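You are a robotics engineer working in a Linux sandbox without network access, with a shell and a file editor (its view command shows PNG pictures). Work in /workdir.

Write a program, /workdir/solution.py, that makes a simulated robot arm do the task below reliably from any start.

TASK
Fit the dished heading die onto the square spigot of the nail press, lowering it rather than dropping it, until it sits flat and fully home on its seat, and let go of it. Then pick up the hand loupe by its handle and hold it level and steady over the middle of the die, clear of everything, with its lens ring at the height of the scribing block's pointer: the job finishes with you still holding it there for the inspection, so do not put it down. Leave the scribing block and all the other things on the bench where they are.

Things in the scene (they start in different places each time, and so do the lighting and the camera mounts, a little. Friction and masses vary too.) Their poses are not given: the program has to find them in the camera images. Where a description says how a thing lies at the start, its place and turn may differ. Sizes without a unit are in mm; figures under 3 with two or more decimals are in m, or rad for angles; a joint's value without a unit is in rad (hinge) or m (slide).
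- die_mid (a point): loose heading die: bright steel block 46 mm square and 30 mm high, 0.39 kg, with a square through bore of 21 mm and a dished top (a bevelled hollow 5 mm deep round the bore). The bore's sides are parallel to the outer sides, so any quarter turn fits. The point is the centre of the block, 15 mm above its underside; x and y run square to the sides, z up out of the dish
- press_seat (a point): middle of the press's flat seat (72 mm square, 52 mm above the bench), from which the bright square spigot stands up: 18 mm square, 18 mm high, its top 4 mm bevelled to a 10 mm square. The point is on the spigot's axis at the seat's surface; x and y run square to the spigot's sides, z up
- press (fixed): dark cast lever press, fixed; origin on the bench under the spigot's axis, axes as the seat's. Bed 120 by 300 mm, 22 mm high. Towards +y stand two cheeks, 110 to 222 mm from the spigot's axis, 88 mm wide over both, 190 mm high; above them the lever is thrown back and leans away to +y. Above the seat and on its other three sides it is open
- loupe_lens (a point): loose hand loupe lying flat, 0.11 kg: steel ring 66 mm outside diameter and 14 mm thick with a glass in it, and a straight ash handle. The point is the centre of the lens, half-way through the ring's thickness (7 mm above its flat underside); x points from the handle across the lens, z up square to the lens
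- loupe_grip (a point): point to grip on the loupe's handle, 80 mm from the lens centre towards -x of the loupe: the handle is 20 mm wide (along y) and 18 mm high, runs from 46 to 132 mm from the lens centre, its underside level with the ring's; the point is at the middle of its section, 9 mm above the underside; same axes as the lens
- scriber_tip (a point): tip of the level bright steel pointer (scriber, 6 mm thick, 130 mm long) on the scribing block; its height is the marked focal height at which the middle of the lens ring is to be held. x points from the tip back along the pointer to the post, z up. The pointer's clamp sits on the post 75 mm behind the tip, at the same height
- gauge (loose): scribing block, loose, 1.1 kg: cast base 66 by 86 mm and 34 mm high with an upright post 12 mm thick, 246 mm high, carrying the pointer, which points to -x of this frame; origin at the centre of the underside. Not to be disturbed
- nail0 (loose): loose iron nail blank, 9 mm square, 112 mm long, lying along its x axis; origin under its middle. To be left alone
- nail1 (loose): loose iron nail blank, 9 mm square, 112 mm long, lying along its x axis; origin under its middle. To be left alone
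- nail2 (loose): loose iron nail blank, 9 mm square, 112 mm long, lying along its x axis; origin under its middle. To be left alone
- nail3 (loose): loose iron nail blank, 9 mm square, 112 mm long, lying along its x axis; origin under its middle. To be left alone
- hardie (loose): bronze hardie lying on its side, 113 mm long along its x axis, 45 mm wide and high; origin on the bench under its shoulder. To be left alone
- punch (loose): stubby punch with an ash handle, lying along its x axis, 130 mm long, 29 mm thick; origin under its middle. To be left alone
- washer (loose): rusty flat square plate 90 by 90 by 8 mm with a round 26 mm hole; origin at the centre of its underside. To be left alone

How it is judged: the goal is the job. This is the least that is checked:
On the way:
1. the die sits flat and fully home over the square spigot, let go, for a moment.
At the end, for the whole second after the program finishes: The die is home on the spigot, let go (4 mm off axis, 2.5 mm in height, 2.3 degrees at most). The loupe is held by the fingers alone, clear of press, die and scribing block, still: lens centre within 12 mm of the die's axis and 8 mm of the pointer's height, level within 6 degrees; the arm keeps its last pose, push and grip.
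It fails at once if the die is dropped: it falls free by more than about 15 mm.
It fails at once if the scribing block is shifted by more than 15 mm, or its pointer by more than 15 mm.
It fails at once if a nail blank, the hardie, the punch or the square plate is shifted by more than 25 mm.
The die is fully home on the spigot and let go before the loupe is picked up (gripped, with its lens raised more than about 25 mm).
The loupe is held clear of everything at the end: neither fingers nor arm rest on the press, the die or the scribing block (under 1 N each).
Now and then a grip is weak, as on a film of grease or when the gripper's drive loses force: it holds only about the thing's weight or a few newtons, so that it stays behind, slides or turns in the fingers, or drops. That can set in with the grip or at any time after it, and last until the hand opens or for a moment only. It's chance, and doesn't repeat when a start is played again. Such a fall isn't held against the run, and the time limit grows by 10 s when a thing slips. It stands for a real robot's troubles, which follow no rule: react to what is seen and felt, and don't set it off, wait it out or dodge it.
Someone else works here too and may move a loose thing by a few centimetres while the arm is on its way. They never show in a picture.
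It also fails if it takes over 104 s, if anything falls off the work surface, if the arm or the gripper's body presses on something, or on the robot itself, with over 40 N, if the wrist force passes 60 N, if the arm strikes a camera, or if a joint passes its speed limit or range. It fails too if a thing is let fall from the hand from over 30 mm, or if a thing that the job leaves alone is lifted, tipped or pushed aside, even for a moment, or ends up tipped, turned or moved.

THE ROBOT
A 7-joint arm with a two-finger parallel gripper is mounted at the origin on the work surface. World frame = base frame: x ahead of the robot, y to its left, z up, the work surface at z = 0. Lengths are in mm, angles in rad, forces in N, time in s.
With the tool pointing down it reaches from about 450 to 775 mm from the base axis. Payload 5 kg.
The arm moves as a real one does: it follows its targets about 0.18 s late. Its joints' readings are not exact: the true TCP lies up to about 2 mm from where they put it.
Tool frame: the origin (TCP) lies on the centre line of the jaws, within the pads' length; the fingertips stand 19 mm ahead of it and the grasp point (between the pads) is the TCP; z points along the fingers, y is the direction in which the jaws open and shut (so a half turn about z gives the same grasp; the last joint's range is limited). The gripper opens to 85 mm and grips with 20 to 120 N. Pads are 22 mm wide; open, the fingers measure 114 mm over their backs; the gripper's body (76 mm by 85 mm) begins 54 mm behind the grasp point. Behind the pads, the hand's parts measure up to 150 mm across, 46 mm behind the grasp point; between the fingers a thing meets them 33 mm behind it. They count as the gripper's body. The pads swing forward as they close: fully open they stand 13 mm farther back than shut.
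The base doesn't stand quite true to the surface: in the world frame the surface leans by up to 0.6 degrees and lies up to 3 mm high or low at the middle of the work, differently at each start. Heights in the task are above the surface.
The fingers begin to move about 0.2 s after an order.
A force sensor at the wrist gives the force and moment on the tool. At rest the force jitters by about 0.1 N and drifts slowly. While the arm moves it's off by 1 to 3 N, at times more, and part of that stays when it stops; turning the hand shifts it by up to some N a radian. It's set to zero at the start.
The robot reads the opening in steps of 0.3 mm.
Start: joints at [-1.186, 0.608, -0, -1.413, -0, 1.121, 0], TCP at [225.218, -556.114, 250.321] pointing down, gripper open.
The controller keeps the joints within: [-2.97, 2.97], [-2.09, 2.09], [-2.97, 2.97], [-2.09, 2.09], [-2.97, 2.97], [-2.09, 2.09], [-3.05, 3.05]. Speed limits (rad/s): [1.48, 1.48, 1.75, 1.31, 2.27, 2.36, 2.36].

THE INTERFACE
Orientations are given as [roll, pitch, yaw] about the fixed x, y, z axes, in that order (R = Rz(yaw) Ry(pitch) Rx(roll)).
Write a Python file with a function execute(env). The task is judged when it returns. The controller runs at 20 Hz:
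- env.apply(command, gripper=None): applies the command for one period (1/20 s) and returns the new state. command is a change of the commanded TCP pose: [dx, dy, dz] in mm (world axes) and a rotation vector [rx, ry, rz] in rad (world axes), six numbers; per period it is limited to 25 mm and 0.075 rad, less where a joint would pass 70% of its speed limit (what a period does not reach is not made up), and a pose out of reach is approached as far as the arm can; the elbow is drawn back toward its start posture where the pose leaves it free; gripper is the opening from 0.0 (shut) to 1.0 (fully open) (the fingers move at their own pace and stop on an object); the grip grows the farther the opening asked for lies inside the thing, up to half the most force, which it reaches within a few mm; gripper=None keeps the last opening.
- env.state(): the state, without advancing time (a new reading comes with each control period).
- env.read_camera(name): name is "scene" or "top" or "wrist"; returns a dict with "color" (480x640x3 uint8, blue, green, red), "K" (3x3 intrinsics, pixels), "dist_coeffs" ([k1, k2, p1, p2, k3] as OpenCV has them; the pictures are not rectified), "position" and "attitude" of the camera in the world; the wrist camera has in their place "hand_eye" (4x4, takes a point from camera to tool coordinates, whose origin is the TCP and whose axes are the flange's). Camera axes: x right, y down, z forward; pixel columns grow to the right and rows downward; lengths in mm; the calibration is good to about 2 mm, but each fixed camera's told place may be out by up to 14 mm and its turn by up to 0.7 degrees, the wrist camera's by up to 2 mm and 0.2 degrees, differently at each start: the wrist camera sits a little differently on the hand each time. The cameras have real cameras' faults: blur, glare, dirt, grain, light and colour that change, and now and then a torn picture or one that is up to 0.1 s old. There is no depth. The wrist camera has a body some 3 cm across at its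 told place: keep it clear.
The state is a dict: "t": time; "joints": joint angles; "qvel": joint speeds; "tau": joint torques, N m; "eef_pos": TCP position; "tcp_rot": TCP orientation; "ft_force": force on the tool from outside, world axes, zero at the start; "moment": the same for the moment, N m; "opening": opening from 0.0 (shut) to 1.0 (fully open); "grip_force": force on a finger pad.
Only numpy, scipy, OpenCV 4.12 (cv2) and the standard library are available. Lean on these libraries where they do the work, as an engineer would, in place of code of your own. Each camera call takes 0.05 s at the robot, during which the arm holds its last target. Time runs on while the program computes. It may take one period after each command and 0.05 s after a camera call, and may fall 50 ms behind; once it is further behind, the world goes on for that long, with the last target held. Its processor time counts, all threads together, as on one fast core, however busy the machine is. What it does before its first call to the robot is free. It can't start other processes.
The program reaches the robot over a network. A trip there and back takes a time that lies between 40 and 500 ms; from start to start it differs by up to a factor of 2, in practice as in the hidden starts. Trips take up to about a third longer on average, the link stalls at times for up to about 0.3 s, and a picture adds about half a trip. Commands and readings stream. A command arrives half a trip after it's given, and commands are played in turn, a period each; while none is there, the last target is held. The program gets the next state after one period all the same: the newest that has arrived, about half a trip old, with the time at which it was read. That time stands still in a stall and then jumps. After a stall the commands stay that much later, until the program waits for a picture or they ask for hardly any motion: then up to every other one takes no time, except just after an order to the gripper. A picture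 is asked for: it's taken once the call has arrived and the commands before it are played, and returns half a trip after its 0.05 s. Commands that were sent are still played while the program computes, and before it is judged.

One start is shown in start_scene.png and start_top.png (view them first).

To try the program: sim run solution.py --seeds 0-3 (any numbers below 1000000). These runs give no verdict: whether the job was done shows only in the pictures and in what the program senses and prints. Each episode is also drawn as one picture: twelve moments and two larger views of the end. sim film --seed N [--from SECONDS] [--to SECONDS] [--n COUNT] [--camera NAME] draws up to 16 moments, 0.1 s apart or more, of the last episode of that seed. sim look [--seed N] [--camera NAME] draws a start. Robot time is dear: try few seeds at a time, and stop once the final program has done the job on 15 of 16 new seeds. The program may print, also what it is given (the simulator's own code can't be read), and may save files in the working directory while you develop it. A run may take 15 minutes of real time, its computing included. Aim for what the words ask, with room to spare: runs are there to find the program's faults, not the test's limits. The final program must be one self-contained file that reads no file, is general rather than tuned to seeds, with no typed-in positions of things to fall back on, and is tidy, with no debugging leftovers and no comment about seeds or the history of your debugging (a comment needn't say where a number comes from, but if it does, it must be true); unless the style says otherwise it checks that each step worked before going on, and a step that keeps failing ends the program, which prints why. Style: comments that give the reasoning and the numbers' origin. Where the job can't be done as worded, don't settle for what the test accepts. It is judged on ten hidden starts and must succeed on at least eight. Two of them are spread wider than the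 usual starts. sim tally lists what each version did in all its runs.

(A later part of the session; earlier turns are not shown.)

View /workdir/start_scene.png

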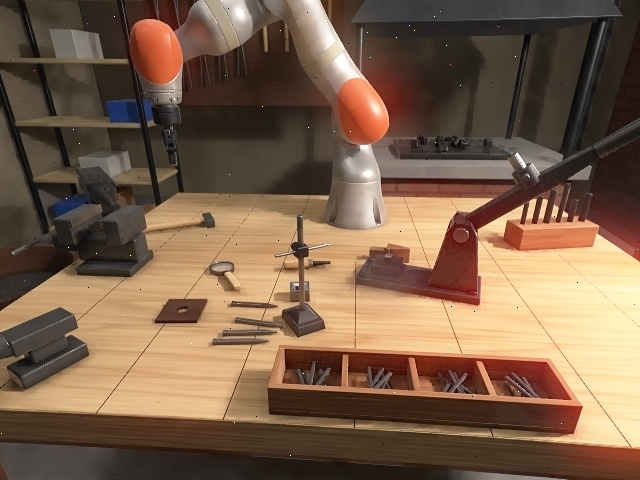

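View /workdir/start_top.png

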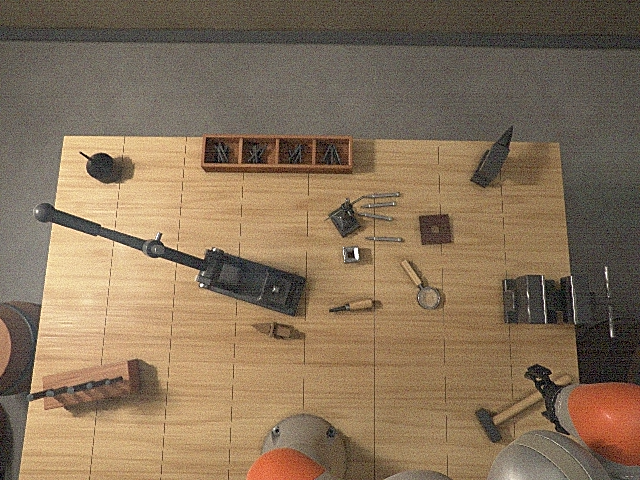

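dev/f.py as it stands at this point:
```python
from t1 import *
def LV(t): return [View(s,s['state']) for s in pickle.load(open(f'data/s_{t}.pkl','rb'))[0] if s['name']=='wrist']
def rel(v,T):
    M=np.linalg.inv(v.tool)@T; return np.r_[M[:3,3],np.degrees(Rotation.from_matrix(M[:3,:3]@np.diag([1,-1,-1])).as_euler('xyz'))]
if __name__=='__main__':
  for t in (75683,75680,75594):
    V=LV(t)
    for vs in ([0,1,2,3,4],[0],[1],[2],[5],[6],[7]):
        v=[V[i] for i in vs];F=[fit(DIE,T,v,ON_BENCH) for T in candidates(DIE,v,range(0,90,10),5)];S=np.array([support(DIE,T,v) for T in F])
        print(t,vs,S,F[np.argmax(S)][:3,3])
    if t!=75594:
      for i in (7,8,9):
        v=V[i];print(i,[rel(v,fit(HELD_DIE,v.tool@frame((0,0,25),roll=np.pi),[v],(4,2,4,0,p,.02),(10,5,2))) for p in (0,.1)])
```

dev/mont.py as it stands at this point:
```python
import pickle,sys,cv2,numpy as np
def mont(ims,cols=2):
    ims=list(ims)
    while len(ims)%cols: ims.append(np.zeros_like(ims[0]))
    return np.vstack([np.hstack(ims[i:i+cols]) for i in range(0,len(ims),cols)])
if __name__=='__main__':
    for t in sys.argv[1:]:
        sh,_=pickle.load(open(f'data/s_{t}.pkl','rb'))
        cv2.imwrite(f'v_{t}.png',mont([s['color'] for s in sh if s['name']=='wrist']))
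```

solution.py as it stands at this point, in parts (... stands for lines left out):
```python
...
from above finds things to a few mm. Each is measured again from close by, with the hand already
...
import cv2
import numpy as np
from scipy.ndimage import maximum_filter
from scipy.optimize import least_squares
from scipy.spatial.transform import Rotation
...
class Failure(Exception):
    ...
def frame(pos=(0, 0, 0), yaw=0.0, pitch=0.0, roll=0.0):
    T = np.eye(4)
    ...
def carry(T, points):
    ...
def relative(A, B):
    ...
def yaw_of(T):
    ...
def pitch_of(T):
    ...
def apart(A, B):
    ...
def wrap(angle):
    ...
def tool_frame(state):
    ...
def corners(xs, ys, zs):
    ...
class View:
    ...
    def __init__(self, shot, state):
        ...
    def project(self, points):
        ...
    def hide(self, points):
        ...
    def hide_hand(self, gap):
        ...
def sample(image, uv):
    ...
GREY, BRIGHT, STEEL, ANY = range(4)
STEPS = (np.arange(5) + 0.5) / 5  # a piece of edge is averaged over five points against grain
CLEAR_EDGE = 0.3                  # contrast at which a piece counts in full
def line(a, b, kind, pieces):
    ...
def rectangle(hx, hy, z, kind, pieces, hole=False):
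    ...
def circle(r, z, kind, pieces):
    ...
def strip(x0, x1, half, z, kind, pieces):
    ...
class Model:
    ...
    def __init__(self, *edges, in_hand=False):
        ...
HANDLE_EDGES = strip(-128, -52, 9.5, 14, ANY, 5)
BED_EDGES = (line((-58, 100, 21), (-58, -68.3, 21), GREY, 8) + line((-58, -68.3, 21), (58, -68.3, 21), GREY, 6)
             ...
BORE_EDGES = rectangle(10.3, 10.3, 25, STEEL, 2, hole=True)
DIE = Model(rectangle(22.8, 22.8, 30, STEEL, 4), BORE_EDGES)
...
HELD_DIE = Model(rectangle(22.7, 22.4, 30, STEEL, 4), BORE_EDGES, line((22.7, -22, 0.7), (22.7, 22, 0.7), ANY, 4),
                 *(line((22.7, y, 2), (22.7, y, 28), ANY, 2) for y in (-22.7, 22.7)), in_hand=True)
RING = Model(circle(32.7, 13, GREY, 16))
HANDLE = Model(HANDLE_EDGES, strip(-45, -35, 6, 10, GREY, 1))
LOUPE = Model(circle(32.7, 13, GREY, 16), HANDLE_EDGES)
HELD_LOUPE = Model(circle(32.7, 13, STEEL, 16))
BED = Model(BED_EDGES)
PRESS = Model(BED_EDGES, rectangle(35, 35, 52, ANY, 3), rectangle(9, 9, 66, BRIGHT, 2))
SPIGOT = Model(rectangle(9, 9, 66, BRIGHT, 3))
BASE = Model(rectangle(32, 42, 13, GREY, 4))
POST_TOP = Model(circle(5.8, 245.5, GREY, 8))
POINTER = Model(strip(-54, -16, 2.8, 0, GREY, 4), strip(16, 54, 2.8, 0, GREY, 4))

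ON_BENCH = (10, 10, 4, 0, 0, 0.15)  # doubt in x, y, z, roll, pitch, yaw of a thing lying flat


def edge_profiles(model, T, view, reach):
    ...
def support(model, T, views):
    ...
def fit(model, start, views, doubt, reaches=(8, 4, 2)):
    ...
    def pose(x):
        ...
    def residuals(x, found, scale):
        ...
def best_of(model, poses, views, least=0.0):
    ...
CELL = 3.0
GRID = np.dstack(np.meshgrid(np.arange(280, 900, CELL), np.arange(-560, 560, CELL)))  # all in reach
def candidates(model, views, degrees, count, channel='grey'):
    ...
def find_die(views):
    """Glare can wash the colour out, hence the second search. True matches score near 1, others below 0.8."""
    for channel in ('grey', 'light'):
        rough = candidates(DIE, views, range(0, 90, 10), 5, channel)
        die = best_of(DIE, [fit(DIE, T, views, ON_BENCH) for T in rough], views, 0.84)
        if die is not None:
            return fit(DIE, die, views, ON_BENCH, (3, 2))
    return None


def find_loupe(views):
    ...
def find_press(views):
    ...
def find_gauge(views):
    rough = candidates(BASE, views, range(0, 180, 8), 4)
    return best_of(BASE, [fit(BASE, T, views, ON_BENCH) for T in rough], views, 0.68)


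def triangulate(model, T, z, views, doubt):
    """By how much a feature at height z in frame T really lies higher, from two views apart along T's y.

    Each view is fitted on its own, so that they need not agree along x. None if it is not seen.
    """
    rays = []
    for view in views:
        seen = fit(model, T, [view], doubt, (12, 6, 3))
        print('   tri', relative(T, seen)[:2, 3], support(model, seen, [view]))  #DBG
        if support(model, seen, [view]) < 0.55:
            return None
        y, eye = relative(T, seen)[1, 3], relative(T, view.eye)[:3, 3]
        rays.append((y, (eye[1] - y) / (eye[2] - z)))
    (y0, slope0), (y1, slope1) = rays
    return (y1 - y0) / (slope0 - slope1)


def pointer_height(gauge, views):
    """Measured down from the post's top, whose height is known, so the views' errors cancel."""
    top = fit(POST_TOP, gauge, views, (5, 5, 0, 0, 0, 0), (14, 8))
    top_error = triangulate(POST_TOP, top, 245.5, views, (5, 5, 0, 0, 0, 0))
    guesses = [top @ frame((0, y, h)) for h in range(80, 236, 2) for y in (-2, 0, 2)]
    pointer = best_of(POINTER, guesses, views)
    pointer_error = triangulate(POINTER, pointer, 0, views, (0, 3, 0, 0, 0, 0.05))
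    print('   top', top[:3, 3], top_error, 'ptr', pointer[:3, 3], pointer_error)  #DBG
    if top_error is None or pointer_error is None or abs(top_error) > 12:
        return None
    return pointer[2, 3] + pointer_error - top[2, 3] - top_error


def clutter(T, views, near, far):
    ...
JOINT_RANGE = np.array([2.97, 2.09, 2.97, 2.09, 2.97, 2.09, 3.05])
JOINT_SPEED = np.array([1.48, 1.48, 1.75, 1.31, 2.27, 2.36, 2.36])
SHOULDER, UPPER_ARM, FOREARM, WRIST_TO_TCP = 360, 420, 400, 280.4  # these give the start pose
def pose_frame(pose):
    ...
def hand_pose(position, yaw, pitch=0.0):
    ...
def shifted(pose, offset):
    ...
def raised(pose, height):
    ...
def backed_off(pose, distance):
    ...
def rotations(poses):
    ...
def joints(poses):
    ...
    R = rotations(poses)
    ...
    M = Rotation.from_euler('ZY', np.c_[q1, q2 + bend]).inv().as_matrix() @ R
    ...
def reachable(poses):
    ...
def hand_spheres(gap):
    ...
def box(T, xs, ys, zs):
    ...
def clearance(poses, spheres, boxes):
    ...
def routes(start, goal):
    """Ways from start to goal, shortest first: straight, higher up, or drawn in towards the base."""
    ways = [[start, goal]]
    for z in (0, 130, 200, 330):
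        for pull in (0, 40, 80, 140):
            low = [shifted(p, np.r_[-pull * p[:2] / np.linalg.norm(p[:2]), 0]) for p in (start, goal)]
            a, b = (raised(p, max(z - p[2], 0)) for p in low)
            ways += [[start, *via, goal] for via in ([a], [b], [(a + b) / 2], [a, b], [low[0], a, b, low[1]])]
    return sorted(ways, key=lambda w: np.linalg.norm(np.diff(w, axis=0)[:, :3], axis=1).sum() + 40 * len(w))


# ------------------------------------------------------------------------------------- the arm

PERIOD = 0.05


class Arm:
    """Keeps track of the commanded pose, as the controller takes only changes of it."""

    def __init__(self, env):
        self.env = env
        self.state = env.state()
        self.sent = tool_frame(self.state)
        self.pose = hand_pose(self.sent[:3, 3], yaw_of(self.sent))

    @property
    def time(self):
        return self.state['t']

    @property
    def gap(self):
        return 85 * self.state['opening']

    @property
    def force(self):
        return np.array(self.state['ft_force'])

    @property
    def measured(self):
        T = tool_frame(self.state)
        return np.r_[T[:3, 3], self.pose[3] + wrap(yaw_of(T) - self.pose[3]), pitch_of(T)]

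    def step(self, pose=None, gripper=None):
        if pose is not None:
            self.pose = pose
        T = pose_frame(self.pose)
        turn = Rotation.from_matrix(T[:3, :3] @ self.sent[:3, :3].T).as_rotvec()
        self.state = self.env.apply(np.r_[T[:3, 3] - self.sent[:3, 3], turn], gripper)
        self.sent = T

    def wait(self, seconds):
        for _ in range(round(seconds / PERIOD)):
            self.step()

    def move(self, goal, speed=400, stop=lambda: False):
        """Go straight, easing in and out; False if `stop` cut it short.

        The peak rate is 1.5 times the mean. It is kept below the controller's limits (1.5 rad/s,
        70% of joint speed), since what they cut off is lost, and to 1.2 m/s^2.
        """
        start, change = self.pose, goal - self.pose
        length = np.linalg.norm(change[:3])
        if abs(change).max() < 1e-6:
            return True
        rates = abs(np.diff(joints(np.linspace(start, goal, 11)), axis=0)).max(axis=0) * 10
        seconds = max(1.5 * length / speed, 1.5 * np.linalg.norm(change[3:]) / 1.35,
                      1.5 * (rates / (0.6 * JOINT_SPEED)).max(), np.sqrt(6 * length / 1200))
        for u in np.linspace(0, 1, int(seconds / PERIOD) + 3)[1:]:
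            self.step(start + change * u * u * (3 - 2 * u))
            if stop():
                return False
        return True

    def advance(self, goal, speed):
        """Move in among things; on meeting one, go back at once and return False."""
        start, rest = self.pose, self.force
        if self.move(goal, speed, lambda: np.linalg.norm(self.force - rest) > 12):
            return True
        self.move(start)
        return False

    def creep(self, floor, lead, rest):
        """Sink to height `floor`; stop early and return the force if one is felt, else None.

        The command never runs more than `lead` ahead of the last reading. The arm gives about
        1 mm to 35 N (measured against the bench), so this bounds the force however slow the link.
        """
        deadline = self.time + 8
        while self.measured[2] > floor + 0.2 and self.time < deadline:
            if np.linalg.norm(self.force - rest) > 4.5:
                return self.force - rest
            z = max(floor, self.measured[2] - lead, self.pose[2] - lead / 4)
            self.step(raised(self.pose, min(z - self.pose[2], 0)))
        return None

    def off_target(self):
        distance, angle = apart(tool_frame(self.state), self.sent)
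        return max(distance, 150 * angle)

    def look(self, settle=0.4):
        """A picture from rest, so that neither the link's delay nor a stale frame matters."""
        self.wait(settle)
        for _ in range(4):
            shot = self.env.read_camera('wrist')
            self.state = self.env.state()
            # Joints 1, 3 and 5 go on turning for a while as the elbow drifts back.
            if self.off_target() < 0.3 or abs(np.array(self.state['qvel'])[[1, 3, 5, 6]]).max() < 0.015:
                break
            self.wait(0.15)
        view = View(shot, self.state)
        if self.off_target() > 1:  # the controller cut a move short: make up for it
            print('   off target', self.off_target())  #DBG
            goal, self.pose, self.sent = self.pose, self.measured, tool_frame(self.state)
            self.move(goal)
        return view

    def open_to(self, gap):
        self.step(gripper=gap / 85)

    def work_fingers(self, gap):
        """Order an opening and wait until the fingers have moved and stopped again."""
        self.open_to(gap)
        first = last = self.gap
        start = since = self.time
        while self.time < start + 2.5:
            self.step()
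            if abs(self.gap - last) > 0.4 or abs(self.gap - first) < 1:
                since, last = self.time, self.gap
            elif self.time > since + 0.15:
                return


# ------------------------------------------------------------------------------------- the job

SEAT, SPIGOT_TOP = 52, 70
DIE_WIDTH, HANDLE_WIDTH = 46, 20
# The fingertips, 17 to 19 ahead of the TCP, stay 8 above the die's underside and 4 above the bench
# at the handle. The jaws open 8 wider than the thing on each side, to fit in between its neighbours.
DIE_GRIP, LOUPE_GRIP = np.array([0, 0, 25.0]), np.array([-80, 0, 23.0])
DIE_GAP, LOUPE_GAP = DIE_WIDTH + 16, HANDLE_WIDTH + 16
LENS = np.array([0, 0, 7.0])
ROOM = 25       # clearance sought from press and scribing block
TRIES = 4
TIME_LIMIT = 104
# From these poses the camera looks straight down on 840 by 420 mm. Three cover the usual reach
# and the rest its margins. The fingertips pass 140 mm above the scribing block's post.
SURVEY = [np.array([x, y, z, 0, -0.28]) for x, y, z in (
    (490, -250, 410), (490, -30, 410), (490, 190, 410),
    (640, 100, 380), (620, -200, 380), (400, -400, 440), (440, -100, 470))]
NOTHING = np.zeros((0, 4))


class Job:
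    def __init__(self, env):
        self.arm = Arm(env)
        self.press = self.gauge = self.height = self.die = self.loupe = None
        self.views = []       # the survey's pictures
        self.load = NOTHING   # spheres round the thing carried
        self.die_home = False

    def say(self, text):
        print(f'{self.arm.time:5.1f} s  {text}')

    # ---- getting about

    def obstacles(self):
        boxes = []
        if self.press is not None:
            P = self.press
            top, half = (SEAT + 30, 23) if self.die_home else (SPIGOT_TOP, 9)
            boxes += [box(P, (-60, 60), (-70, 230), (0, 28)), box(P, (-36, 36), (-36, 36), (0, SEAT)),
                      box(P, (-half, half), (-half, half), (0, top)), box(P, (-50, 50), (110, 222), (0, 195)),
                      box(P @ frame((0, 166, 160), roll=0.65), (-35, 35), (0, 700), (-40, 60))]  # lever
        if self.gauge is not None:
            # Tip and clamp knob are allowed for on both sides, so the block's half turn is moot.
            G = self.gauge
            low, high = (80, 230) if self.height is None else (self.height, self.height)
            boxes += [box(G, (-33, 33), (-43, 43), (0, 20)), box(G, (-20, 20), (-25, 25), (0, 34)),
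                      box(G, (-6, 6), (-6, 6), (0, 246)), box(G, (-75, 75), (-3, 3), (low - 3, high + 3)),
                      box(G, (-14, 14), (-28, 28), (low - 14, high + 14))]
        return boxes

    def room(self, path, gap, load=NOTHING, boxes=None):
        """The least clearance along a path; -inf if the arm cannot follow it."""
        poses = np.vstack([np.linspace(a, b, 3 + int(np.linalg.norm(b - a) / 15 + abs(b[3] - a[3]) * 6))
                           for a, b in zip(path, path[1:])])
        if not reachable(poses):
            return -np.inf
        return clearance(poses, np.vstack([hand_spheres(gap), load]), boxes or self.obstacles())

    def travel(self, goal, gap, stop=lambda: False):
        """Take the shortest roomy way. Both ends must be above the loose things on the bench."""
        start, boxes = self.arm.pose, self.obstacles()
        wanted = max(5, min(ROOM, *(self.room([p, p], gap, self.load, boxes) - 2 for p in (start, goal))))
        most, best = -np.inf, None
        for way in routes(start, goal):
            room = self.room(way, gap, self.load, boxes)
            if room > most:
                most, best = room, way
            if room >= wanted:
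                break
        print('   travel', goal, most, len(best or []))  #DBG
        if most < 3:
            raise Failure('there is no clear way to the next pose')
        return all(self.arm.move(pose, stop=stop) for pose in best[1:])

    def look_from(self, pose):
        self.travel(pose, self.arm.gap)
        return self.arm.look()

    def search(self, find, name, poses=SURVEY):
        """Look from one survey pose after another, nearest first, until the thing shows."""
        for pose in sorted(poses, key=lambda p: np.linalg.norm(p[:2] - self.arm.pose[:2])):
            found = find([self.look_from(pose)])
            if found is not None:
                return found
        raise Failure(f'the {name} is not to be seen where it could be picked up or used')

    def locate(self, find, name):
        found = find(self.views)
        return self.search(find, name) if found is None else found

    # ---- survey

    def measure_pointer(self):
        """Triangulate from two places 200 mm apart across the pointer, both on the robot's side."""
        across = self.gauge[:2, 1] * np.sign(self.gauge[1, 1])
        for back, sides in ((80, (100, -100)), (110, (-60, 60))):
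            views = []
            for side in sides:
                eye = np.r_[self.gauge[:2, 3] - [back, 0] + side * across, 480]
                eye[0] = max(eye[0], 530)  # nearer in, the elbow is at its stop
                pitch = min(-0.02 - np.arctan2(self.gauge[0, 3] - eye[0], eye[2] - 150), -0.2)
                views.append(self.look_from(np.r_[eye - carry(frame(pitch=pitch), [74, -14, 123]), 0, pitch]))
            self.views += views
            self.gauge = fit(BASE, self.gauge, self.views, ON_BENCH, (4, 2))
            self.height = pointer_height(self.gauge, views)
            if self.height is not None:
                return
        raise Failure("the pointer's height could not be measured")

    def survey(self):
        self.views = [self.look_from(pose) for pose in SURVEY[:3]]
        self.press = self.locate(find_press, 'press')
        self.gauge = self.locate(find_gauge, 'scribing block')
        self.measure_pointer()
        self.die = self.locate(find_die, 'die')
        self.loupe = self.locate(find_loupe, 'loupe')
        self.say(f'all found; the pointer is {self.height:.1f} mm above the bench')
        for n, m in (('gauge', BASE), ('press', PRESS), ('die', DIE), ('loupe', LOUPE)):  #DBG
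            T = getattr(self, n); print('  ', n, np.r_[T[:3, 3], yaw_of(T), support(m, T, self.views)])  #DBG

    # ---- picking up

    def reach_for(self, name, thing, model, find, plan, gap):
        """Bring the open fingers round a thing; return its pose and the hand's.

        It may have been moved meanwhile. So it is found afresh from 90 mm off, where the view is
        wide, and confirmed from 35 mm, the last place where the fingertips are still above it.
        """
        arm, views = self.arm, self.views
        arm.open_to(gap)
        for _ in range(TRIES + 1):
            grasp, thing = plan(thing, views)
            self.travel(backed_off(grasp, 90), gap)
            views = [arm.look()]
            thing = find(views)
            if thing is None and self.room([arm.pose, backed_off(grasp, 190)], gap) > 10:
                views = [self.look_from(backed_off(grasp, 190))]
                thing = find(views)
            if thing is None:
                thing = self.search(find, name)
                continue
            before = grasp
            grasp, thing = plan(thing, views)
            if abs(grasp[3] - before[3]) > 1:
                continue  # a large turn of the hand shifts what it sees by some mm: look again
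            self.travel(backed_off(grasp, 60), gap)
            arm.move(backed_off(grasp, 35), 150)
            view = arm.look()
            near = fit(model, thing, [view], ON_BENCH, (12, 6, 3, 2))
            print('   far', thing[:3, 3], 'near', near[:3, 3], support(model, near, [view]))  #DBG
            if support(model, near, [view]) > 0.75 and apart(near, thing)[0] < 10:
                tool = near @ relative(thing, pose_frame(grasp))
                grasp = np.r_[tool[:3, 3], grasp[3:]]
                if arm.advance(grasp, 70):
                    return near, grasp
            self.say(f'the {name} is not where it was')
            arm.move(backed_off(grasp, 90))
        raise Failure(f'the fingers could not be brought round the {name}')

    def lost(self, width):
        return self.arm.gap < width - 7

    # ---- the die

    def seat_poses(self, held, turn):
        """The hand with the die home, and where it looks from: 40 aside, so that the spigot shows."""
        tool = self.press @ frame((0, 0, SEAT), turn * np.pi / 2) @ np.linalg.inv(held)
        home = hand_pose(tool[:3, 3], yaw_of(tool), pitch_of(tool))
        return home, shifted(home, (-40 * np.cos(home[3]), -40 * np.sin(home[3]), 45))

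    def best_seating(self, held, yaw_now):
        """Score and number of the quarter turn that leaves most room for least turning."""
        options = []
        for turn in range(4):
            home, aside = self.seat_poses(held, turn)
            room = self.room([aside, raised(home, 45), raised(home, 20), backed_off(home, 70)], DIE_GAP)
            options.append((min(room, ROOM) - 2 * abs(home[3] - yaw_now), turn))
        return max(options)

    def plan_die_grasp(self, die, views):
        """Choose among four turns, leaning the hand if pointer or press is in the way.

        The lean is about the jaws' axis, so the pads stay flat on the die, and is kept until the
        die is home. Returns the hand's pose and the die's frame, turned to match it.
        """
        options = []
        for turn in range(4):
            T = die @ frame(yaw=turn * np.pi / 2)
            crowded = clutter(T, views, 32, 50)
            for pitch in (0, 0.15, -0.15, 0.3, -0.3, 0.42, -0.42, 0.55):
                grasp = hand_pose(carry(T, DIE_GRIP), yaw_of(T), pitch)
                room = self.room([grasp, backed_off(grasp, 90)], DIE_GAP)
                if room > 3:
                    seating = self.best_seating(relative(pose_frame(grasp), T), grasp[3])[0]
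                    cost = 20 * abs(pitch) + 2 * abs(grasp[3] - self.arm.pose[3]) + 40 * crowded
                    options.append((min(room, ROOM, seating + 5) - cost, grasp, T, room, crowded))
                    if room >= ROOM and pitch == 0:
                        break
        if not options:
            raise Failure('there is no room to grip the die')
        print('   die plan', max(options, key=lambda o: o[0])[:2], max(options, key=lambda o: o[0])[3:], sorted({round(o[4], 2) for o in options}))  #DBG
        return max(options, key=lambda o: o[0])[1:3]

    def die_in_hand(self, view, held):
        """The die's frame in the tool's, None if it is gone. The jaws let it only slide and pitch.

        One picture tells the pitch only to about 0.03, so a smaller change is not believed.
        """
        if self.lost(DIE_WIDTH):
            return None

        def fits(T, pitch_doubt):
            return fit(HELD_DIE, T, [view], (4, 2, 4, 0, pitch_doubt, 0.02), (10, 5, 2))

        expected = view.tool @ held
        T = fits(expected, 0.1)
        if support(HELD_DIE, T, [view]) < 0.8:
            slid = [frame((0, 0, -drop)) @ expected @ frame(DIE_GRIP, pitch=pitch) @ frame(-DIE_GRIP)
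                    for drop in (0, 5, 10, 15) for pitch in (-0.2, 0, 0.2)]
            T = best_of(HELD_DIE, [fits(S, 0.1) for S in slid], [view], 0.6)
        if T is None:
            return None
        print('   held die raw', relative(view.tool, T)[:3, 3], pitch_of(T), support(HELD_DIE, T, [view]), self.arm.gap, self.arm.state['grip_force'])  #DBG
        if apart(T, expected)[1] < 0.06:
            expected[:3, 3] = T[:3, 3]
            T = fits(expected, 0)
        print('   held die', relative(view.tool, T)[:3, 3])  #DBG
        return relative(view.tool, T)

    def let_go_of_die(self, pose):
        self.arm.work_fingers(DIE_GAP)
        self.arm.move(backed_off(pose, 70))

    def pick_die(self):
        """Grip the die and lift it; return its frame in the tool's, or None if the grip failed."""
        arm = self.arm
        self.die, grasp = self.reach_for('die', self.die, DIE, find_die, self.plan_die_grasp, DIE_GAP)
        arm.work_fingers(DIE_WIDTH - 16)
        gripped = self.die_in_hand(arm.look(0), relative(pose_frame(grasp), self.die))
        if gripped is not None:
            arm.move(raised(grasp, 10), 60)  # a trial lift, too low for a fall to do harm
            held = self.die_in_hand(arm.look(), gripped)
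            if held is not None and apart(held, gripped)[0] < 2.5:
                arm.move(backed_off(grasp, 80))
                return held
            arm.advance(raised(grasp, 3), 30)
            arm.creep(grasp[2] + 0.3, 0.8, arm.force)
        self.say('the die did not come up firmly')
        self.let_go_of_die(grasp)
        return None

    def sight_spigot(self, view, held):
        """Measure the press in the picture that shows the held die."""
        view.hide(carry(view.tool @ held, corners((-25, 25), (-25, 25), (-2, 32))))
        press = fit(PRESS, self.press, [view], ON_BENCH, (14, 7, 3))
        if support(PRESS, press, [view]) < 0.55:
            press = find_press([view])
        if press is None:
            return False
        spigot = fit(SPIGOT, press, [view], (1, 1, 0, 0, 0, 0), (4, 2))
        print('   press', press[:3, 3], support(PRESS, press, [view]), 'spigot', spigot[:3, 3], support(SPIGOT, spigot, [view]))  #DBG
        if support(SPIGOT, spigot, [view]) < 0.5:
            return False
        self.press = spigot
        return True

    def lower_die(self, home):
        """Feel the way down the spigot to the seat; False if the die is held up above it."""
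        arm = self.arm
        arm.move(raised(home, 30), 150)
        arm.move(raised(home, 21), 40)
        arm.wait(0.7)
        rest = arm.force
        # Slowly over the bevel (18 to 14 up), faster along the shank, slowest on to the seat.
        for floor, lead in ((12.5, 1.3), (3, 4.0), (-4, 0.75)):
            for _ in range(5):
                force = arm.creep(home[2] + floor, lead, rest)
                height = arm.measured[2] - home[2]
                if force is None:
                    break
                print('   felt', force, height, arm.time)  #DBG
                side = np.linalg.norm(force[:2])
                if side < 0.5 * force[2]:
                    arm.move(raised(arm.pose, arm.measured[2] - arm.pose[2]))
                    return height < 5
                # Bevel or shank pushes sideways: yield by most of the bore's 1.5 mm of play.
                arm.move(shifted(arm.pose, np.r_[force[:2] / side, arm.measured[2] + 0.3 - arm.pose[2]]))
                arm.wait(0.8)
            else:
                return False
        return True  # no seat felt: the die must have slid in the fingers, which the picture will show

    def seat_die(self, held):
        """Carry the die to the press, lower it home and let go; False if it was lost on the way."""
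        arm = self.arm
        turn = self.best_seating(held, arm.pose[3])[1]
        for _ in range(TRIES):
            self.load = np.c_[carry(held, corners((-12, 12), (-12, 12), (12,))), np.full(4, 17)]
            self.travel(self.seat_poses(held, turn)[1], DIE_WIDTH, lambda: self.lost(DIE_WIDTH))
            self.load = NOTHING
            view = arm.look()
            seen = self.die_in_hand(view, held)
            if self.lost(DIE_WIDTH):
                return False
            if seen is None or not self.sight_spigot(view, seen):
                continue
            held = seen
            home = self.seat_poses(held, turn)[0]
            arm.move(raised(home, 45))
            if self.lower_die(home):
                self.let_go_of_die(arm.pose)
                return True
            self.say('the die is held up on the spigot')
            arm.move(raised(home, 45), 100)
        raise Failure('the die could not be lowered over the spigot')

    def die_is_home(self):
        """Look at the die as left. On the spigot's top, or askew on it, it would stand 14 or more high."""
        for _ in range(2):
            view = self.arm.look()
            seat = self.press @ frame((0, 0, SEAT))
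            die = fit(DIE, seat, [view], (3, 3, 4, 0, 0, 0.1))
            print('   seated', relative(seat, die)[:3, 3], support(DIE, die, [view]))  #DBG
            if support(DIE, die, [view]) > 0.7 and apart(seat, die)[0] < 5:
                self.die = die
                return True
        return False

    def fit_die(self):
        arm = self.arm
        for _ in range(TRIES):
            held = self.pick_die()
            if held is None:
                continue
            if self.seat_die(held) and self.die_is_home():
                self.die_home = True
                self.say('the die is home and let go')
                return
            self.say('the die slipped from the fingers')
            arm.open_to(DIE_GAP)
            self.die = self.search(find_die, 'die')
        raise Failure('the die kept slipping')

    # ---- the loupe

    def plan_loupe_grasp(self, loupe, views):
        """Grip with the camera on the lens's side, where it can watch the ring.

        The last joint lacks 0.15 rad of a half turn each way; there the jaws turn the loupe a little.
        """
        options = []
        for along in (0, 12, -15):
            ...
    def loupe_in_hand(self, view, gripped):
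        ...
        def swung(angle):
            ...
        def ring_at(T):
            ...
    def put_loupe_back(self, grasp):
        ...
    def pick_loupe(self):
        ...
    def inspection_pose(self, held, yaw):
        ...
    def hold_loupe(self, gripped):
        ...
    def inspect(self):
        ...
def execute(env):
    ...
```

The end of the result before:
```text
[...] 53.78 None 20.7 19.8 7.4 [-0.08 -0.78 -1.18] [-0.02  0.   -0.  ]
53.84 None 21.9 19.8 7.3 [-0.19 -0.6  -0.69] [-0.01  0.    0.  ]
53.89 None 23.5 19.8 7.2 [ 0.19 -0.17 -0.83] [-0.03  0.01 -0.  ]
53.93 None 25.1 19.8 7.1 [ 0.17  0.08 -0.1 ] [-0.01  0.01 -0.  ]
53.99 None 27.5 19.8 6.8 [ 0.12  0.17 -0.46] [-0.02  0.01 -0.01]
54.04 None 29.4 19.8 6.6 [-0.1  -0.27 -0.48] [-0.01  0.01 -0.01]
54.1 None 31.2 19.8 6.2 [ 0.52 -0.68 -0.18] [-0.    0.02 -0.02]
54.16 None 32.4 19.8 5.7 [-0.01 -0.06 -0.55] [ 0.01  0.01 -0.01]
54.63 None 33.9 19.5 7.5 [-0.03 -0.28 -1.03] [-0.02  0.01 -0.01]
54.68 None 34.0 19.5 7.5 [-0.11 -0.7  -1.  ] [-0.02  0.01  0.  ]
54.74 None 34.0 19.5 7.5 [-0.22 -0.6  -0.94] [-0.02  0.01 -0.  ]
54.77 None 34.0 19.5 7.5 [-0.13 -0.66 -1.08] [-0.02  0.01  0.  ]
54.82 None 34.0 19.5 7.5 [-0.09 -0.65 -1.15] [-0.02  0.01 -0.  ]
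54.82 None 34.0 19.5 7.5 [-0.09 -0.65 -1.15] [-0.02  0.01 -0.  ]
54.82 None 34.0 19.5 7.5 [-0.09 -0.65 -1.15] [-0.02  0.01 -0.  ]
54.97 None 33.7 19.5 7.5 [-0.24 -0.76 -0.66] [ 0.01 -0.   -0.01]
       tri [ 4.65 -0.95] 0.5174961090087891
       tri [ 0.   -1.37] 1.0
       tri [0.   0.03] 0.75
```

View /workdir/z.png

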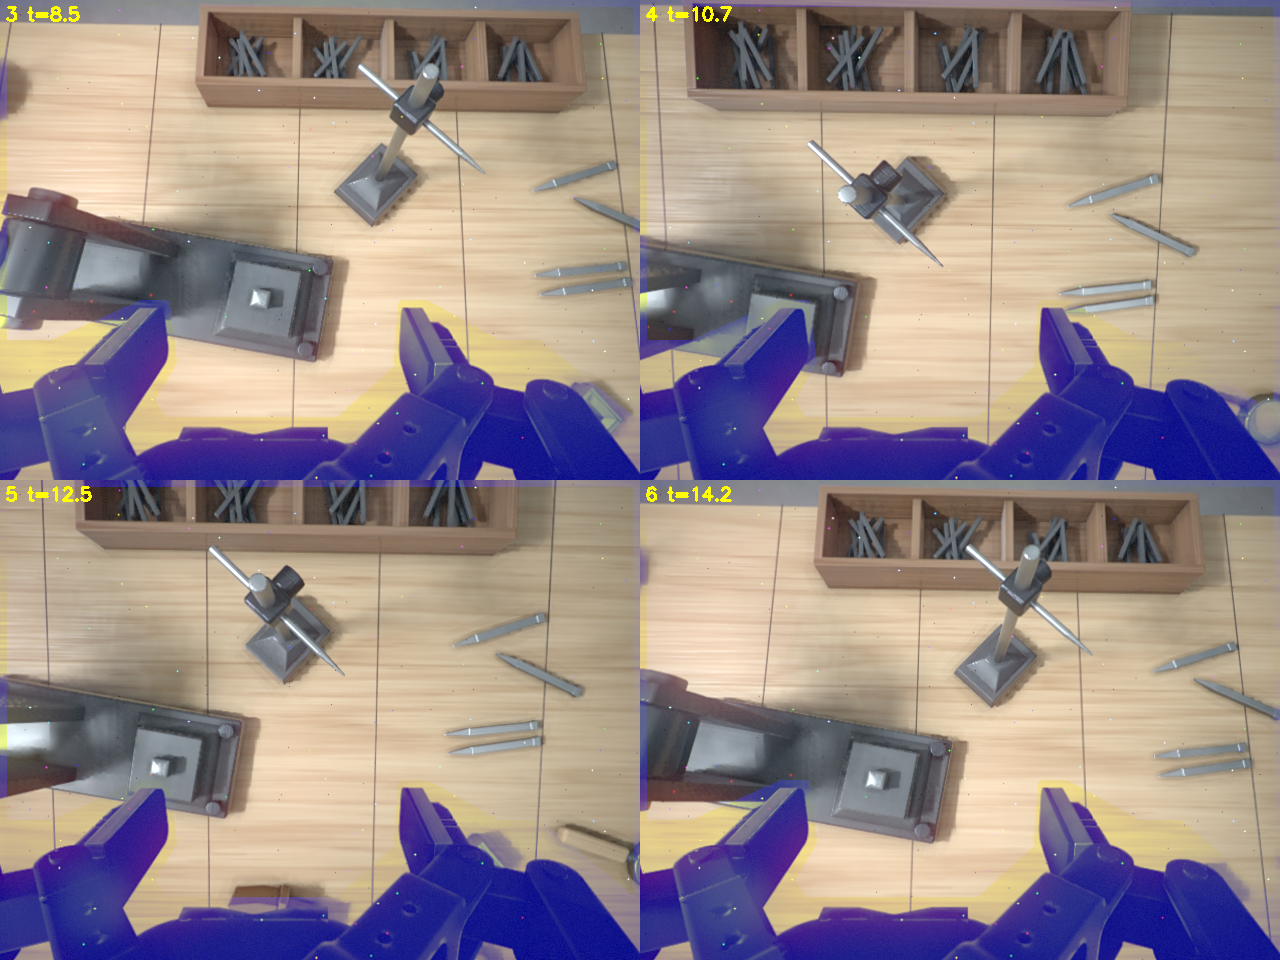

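```bash
cd /workdir; cat > dev/ed.py <<'E'
s=open('/workdir/solution.py').read()
def R(a,b):
    global s
    assert s.count(a)>=1,a
    s=s.replace(a,b)
def B(a,b,new):
    global s
    i=s.index(a);j=s.index(b,i);s=s[:i]+new+s[j:]
def W(): open('/workdir/solution.py','w').write(s)
E
python3 - <<'E'
exec(open('dev/ed.py').read())
R("circle(5.8, 245.5, GREY, 8)","circle(5.8, 245.5, STEEL, 8)")
R("range(0, 90, 10), 5, channel","range(0, 90, 10), 8, channel")
R("best_of(BASE, [fit(BASE, T, views, ON_BENCH) for T in rough]","best_of(BASE, [fit(BASE, T, views, (10, 10, 0, 0, 0, 0.15)) for T in rough]")
R('''    """Measured down from the post's top, whose height is known, so the views' errors cancel."""''','''    """The block's frame, corrected to its post's top, and the pointer's height in it (or None).

    The height is measured down from that top, whose own is known, so the views' errors cancel.
    """''')
R('''        return None
    return pointer[2, 3] + pointer_error - top[2, 3] - top_error''','''        return gauge, None
    gauge = top @ frame((0, 0, top_error))
    return gauge, pointer[2, 3] + pointer_error - gauge[2, 3]''')
R('''            self.gauge = fit(BASE, self.gauge, self.views, ON_BENCH, (4, 2))
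            self.height = pointer_height(self.gauge, views)
''','''            base = fit(BASE, self.gauge, self.views, (5, 5, 0, 0, 0, 0.1), (4, 2))
            self.gauge, self.height = pointer_height(base, views)
''')
R('''        """Order an opening and wait until the fingers have moved and stopped again."""
        self.open_to(gap)
        first = last = self.gap
        start = since = self.time
''','''        """Change the opening at 40 mm/s, to spare the impact, and wait until the fingers stop."""
        first = last = self.gap
        for order in np.linspace(first, gap, int(abs(gap - first) / 2) + 2)[1:]:
            self.open_to(order)
        start = since = self.time
''')
R("self.die_home = False","self.turn = None      # the quarter turn in which the hand works at the press\n        self.die_home = False")
B("    def seat_poses","    def plan_die_grasp",'''    def home_pose(self, held, turn):
        """The hand's pose with the die home."""
        tool = self.press @ frame((0, 0, SEAT), turn * np.pi / 2) @ np.linalg.inv(held)
        return hand_pose(tool[:3, 3], yaw_of(tool), pitch_of(tool))

    def best_seating(self, held, yaw_now):
        """Score and number of the quarter turn that leaves most room for least turning."""
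        options = []
        for turn in range(4) if self.turn is None else [self.turn]:
            home = self.home_pose(held, turn)
            room = self.room([raised(home, 40), raised(home, 20), backed_off(home, 70)], DIE_GAP)
            options.append((min(room, ROOM) - 2 * abs(home[3] - yaw_now), turn))
        return max(options)

''')
B("    def sight_spigot","    def die_is_home",'''    def sight_spigot(self):
        """Measure the spigot from close by, with the empty hand turned and leant as it will bring the die."""
        grasp, die = self.plan_die_grasp(self.die, self.views)
        held = relative(pose_frame(grasp), die)
        self.turn = self.best_seating(held, grasp[3])[1]
        for distance in (55, 70, 100):
            view = self.look_from(backed_off(self.home_pose(held, self.turn), distance))
            press = fit(PRESS, self.press, [view], ON_BENCH, (16, 8, 4, 2))
            spigot = fit(SPIGOT, press, [view], (1, 1, 0, 0, 0, 0), (4, 2))
            print('   press', press[:3, 3], support(PRESS, press, [view]), 'spigot', spigot[:3, 3], support(SPIGOT, spigot, [view]))  #DBG
            if support(PRESS, press, [view]) > 0.6 and support(SPIGOT, spigot, [view]) > 0.55:
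                self.press = spigot
                return
        raise Failure('the spigot could not be measured')

    def lower_die(self, home):
        """Feel the way down the spigot to the seat; False if the die is held up above it."""
        arm = self.arm
        arm.move(raised(home, 21), 60)
        arm.wait(0.7)
        rest = arm.force
        for floor, lead in ((2.5, 1.4), (-4, 0.8)):  # the last few mm more gently
            for _ in range(5):
                force = arm.creep(home[2] + floor, lead, rest)
                if force is None:
                    break
                height, side = arm.measured[2] - home[2], np.linalg.norm(force[:2])
                print('   felt', force, height, arm.time)  #DBG
                if side < 0.5 * force[2]:
                    arm.move(raised(arm.pose, arm.measured[2] - arm.pose[2]))
                    return height < 5
                # Bevel or shank pushes sideways: yield by 1 mm of the bore's 1.5 mm of play.
                arm.move(shifted(arm.pose, np.r_[force[:2] / side, arm.measured[2] + 0.3 - arm.pose[2]]))
                arm.wait(0.8)
            else:
                return False
        return True  # no seat felt: the die has slid up in the fingers, and the picture must decide

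    def seat_die(self, held):
        """Carry the die to the press and lower it home; False if it was lost before it got there.

        It arrives 22 mm above the spigot, which it clears even if it has slid to the fingertips.
        """
        arm = self.arm
        self.load = np.c_[carry(held, corners((-12, 12), (-12, 12), (16,))), np.full(4, 17)]
        arrived = self.travel(raised(self.home_pose(held, self.turn), 40), DIE_WIDTH, lambda: self.lost(DIE_WIDTH))
        self.load = NOTHING
        if not arrived:
            return False
        for _ in range(TRIES):
            seen = self.die_in_hand(arm.look(), held)
            if self.lost(DIE_WIDTH):
                return True
            if seen is None:
                continue
            held, home = seen, self.home_pose(seen, self.turn)
            arm.move(np.r_[home[:2], max(arm.pose[2], home[2] + 24), home[3:]])
            if self.lower_die(home):
                return True
            self.say('the die is held up on the spigot')
            arm.move(raised(home, 30), 100)
        raise Failure('the die could not be lowered over the spigot')

''')
R("deadline = self.time + 8","deadline = self.time + 16")
B("    def fit_die","    # ---- the loupe",'''    def fit_die(self):
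        arm = self.arm
        self.sight_spigot()
        for _ in range(TRIES):
            held = self.pick_die()
            if held is None:
                continue
            if self.seat_die(held):
                self.let_go_of_die(self.home_pose(held, self.turn))
                self.die_home = self.die_is_home()
                if self.die_home:
                    self.say('the die is home and let go')
                    return
            self.say('the die slipped from the fingers')
            arm.open_to(DIE_GAP)
            self.die = self.search(find_die, 'die')
        raise Failure('the die kept slipping')

''')
W()
E
cat > dev/h.py <<'E'
from f import *
import glob
for t in (75683,75680,75594,75701,75590,75696,75776):
    V=LV(t); g=find_gauge(V[:3]); g=fit(BASE,g,V[:5],(5,5,0,0,0,.1),(4,2)); G,h=pointer_height(g,V[3:5]);print(t,G[:3,3],h)
    sh,log=pickle.load(open(f'data/s_{t}.pkl','rb'))
    print('   peaks',[(round(s['t'],1),round(np.linalg.norm(s['ft_force']))) for (_,_,p),(_,_,s),(_,_,n) in zip(log,log[1:],log[2:]) if np.linalg.norm(s['ft_force'])>max(8,np.linalg.norm(p['ft_force']),np.linalg.norm(n['ft_force']))])
E
python3 dev/h.py
```

```text
   tri [ 0.42 -0.74] 1.0
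   tri [-1.44  1.84] 1.0
   tri [ 0.   -0.77] 0.9263309240341187
   tri [0. 1.] 1.0
   top [750.86  77.5    0.  ] -3.058242174203489 ptr [750.86  77.5  158.  ] -2.871093883093374
75683 [750.86  77.5   -3.06] 158.18714829111008
   peaks [(16.4, 15), (17.0, 10), (17.2, 10), (30.9, 10), (40.4, 14), (40.5, 13), (40.6, 14)]
   tri [-1.68  2.36] 1.0
   tri [ 0.26 -0.58] 0.9406548738479614
   tri [0.   0.66] 1.0
   tri [0.   0.28] 0.9420562386512756
   top [675.71 -57.87   0.  ] -4.165844180953784 ptr [675.71 -57.87 162.  ] -0.720079399702407
75680 [675.71 -57.87  -4.17] 165.4457647812514
   peaks [(18.7, 43), (19.5, 21), (19.6, 21), (33.9, 12), (44.1, 13), (44.9, 13), (45.0, 13)]
   tri [-0.51 -0.02] 1.0
   tri [ 3.42 -2.67] 1.0
   tri [ 0.   -1.56] 0.9398984313011169
   tri [ 0.   -1.17] 0.892940878868103
   top [742.76 -11.41   0.  ] -3.1458936195227536 ptr [742.76 -11.41 188.  ] 0.5678898798391554
75594 [742.76 -11.41  -3.15] 191.71378349936194
   peaks []
   tri [-0.79  1.54] 1.0
   tri [ 1.07 -0.53] 1.0
   tri [0.   0.32] 0.9617055654525757
   tri [0.   0.19] 0.8823983669281006
   top [736.5   66.99   0.  ] -2.4517252223222097 ptr [736.5   66.99 190.  ] -0.18981945382824694
75701 [736.5   66.99  -2.45] 192.26190576849405
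   peaks [(16.8, 29), (17.5, 12), (17.8, 12), (17.8, 12), (31.8, 25), (42.0, 11), (42.7, 11), (42.8, 11)]
   tri [-1.02  1.29] 1.0
   tri [ 0.44 -1.33] 1.0
   tri [-0.   -1.24] 1.0
   tri [-0.    0.08] 0.8773763179779053
   top [747.42 102.43   0.  ] -3.112101679284101 ptr [747.42 102.43 164.  ] 2.0620833100096982
75590 [747.42 102.43  -3.11] 169.1741849892938
   peaks [(17.4, 26), (18.0, 25), (18.4, 25), (18.6, 25), (31.1, 14), (39.9, 34), (40.7, 25)]
   tri [-1.06  0.13] 1.0
   tri [ 1.38 -0.59] 1.0
   tri [-0.   -1.04] 0.9820818901062012
   tri [ 0.   -1.09] 0.652431309223175
   top [755.92  48.95   0.  ] -0.8495550109898403 ptr [755.09  50.76 154.  ] -0.08499930585901351
75696 [755.92  48.95  -0.85] 154.76455570513087
   peaks [(16.8, 23), (17.6, 23), (17.7, 23), (17.8, 23), (30.5, 26), (40.7, 18), (41.4, 19)]
   tri [-1.28 -0.17] 1.0
   tri [0.3  0.17] 1.0
   tri [ 0.   -0.57] 1.0
   tri [0.   0.84] 0.75
   top [737.75 109.94   0.  ] 0.39674034177111067 ptr [737.75 109.94 192.  ] 2.003065339479551
75776 [737.75 109.94   0.4 ] 193.60632499770844
   peaks [(21.4, 30), (22.1, 27), (22.2, 27), (22.4, 27), (35.4, 13), (44.1, 31), (44.2, 9), (52.8, 14), (61.9, 10), (62.1, 10)]
```

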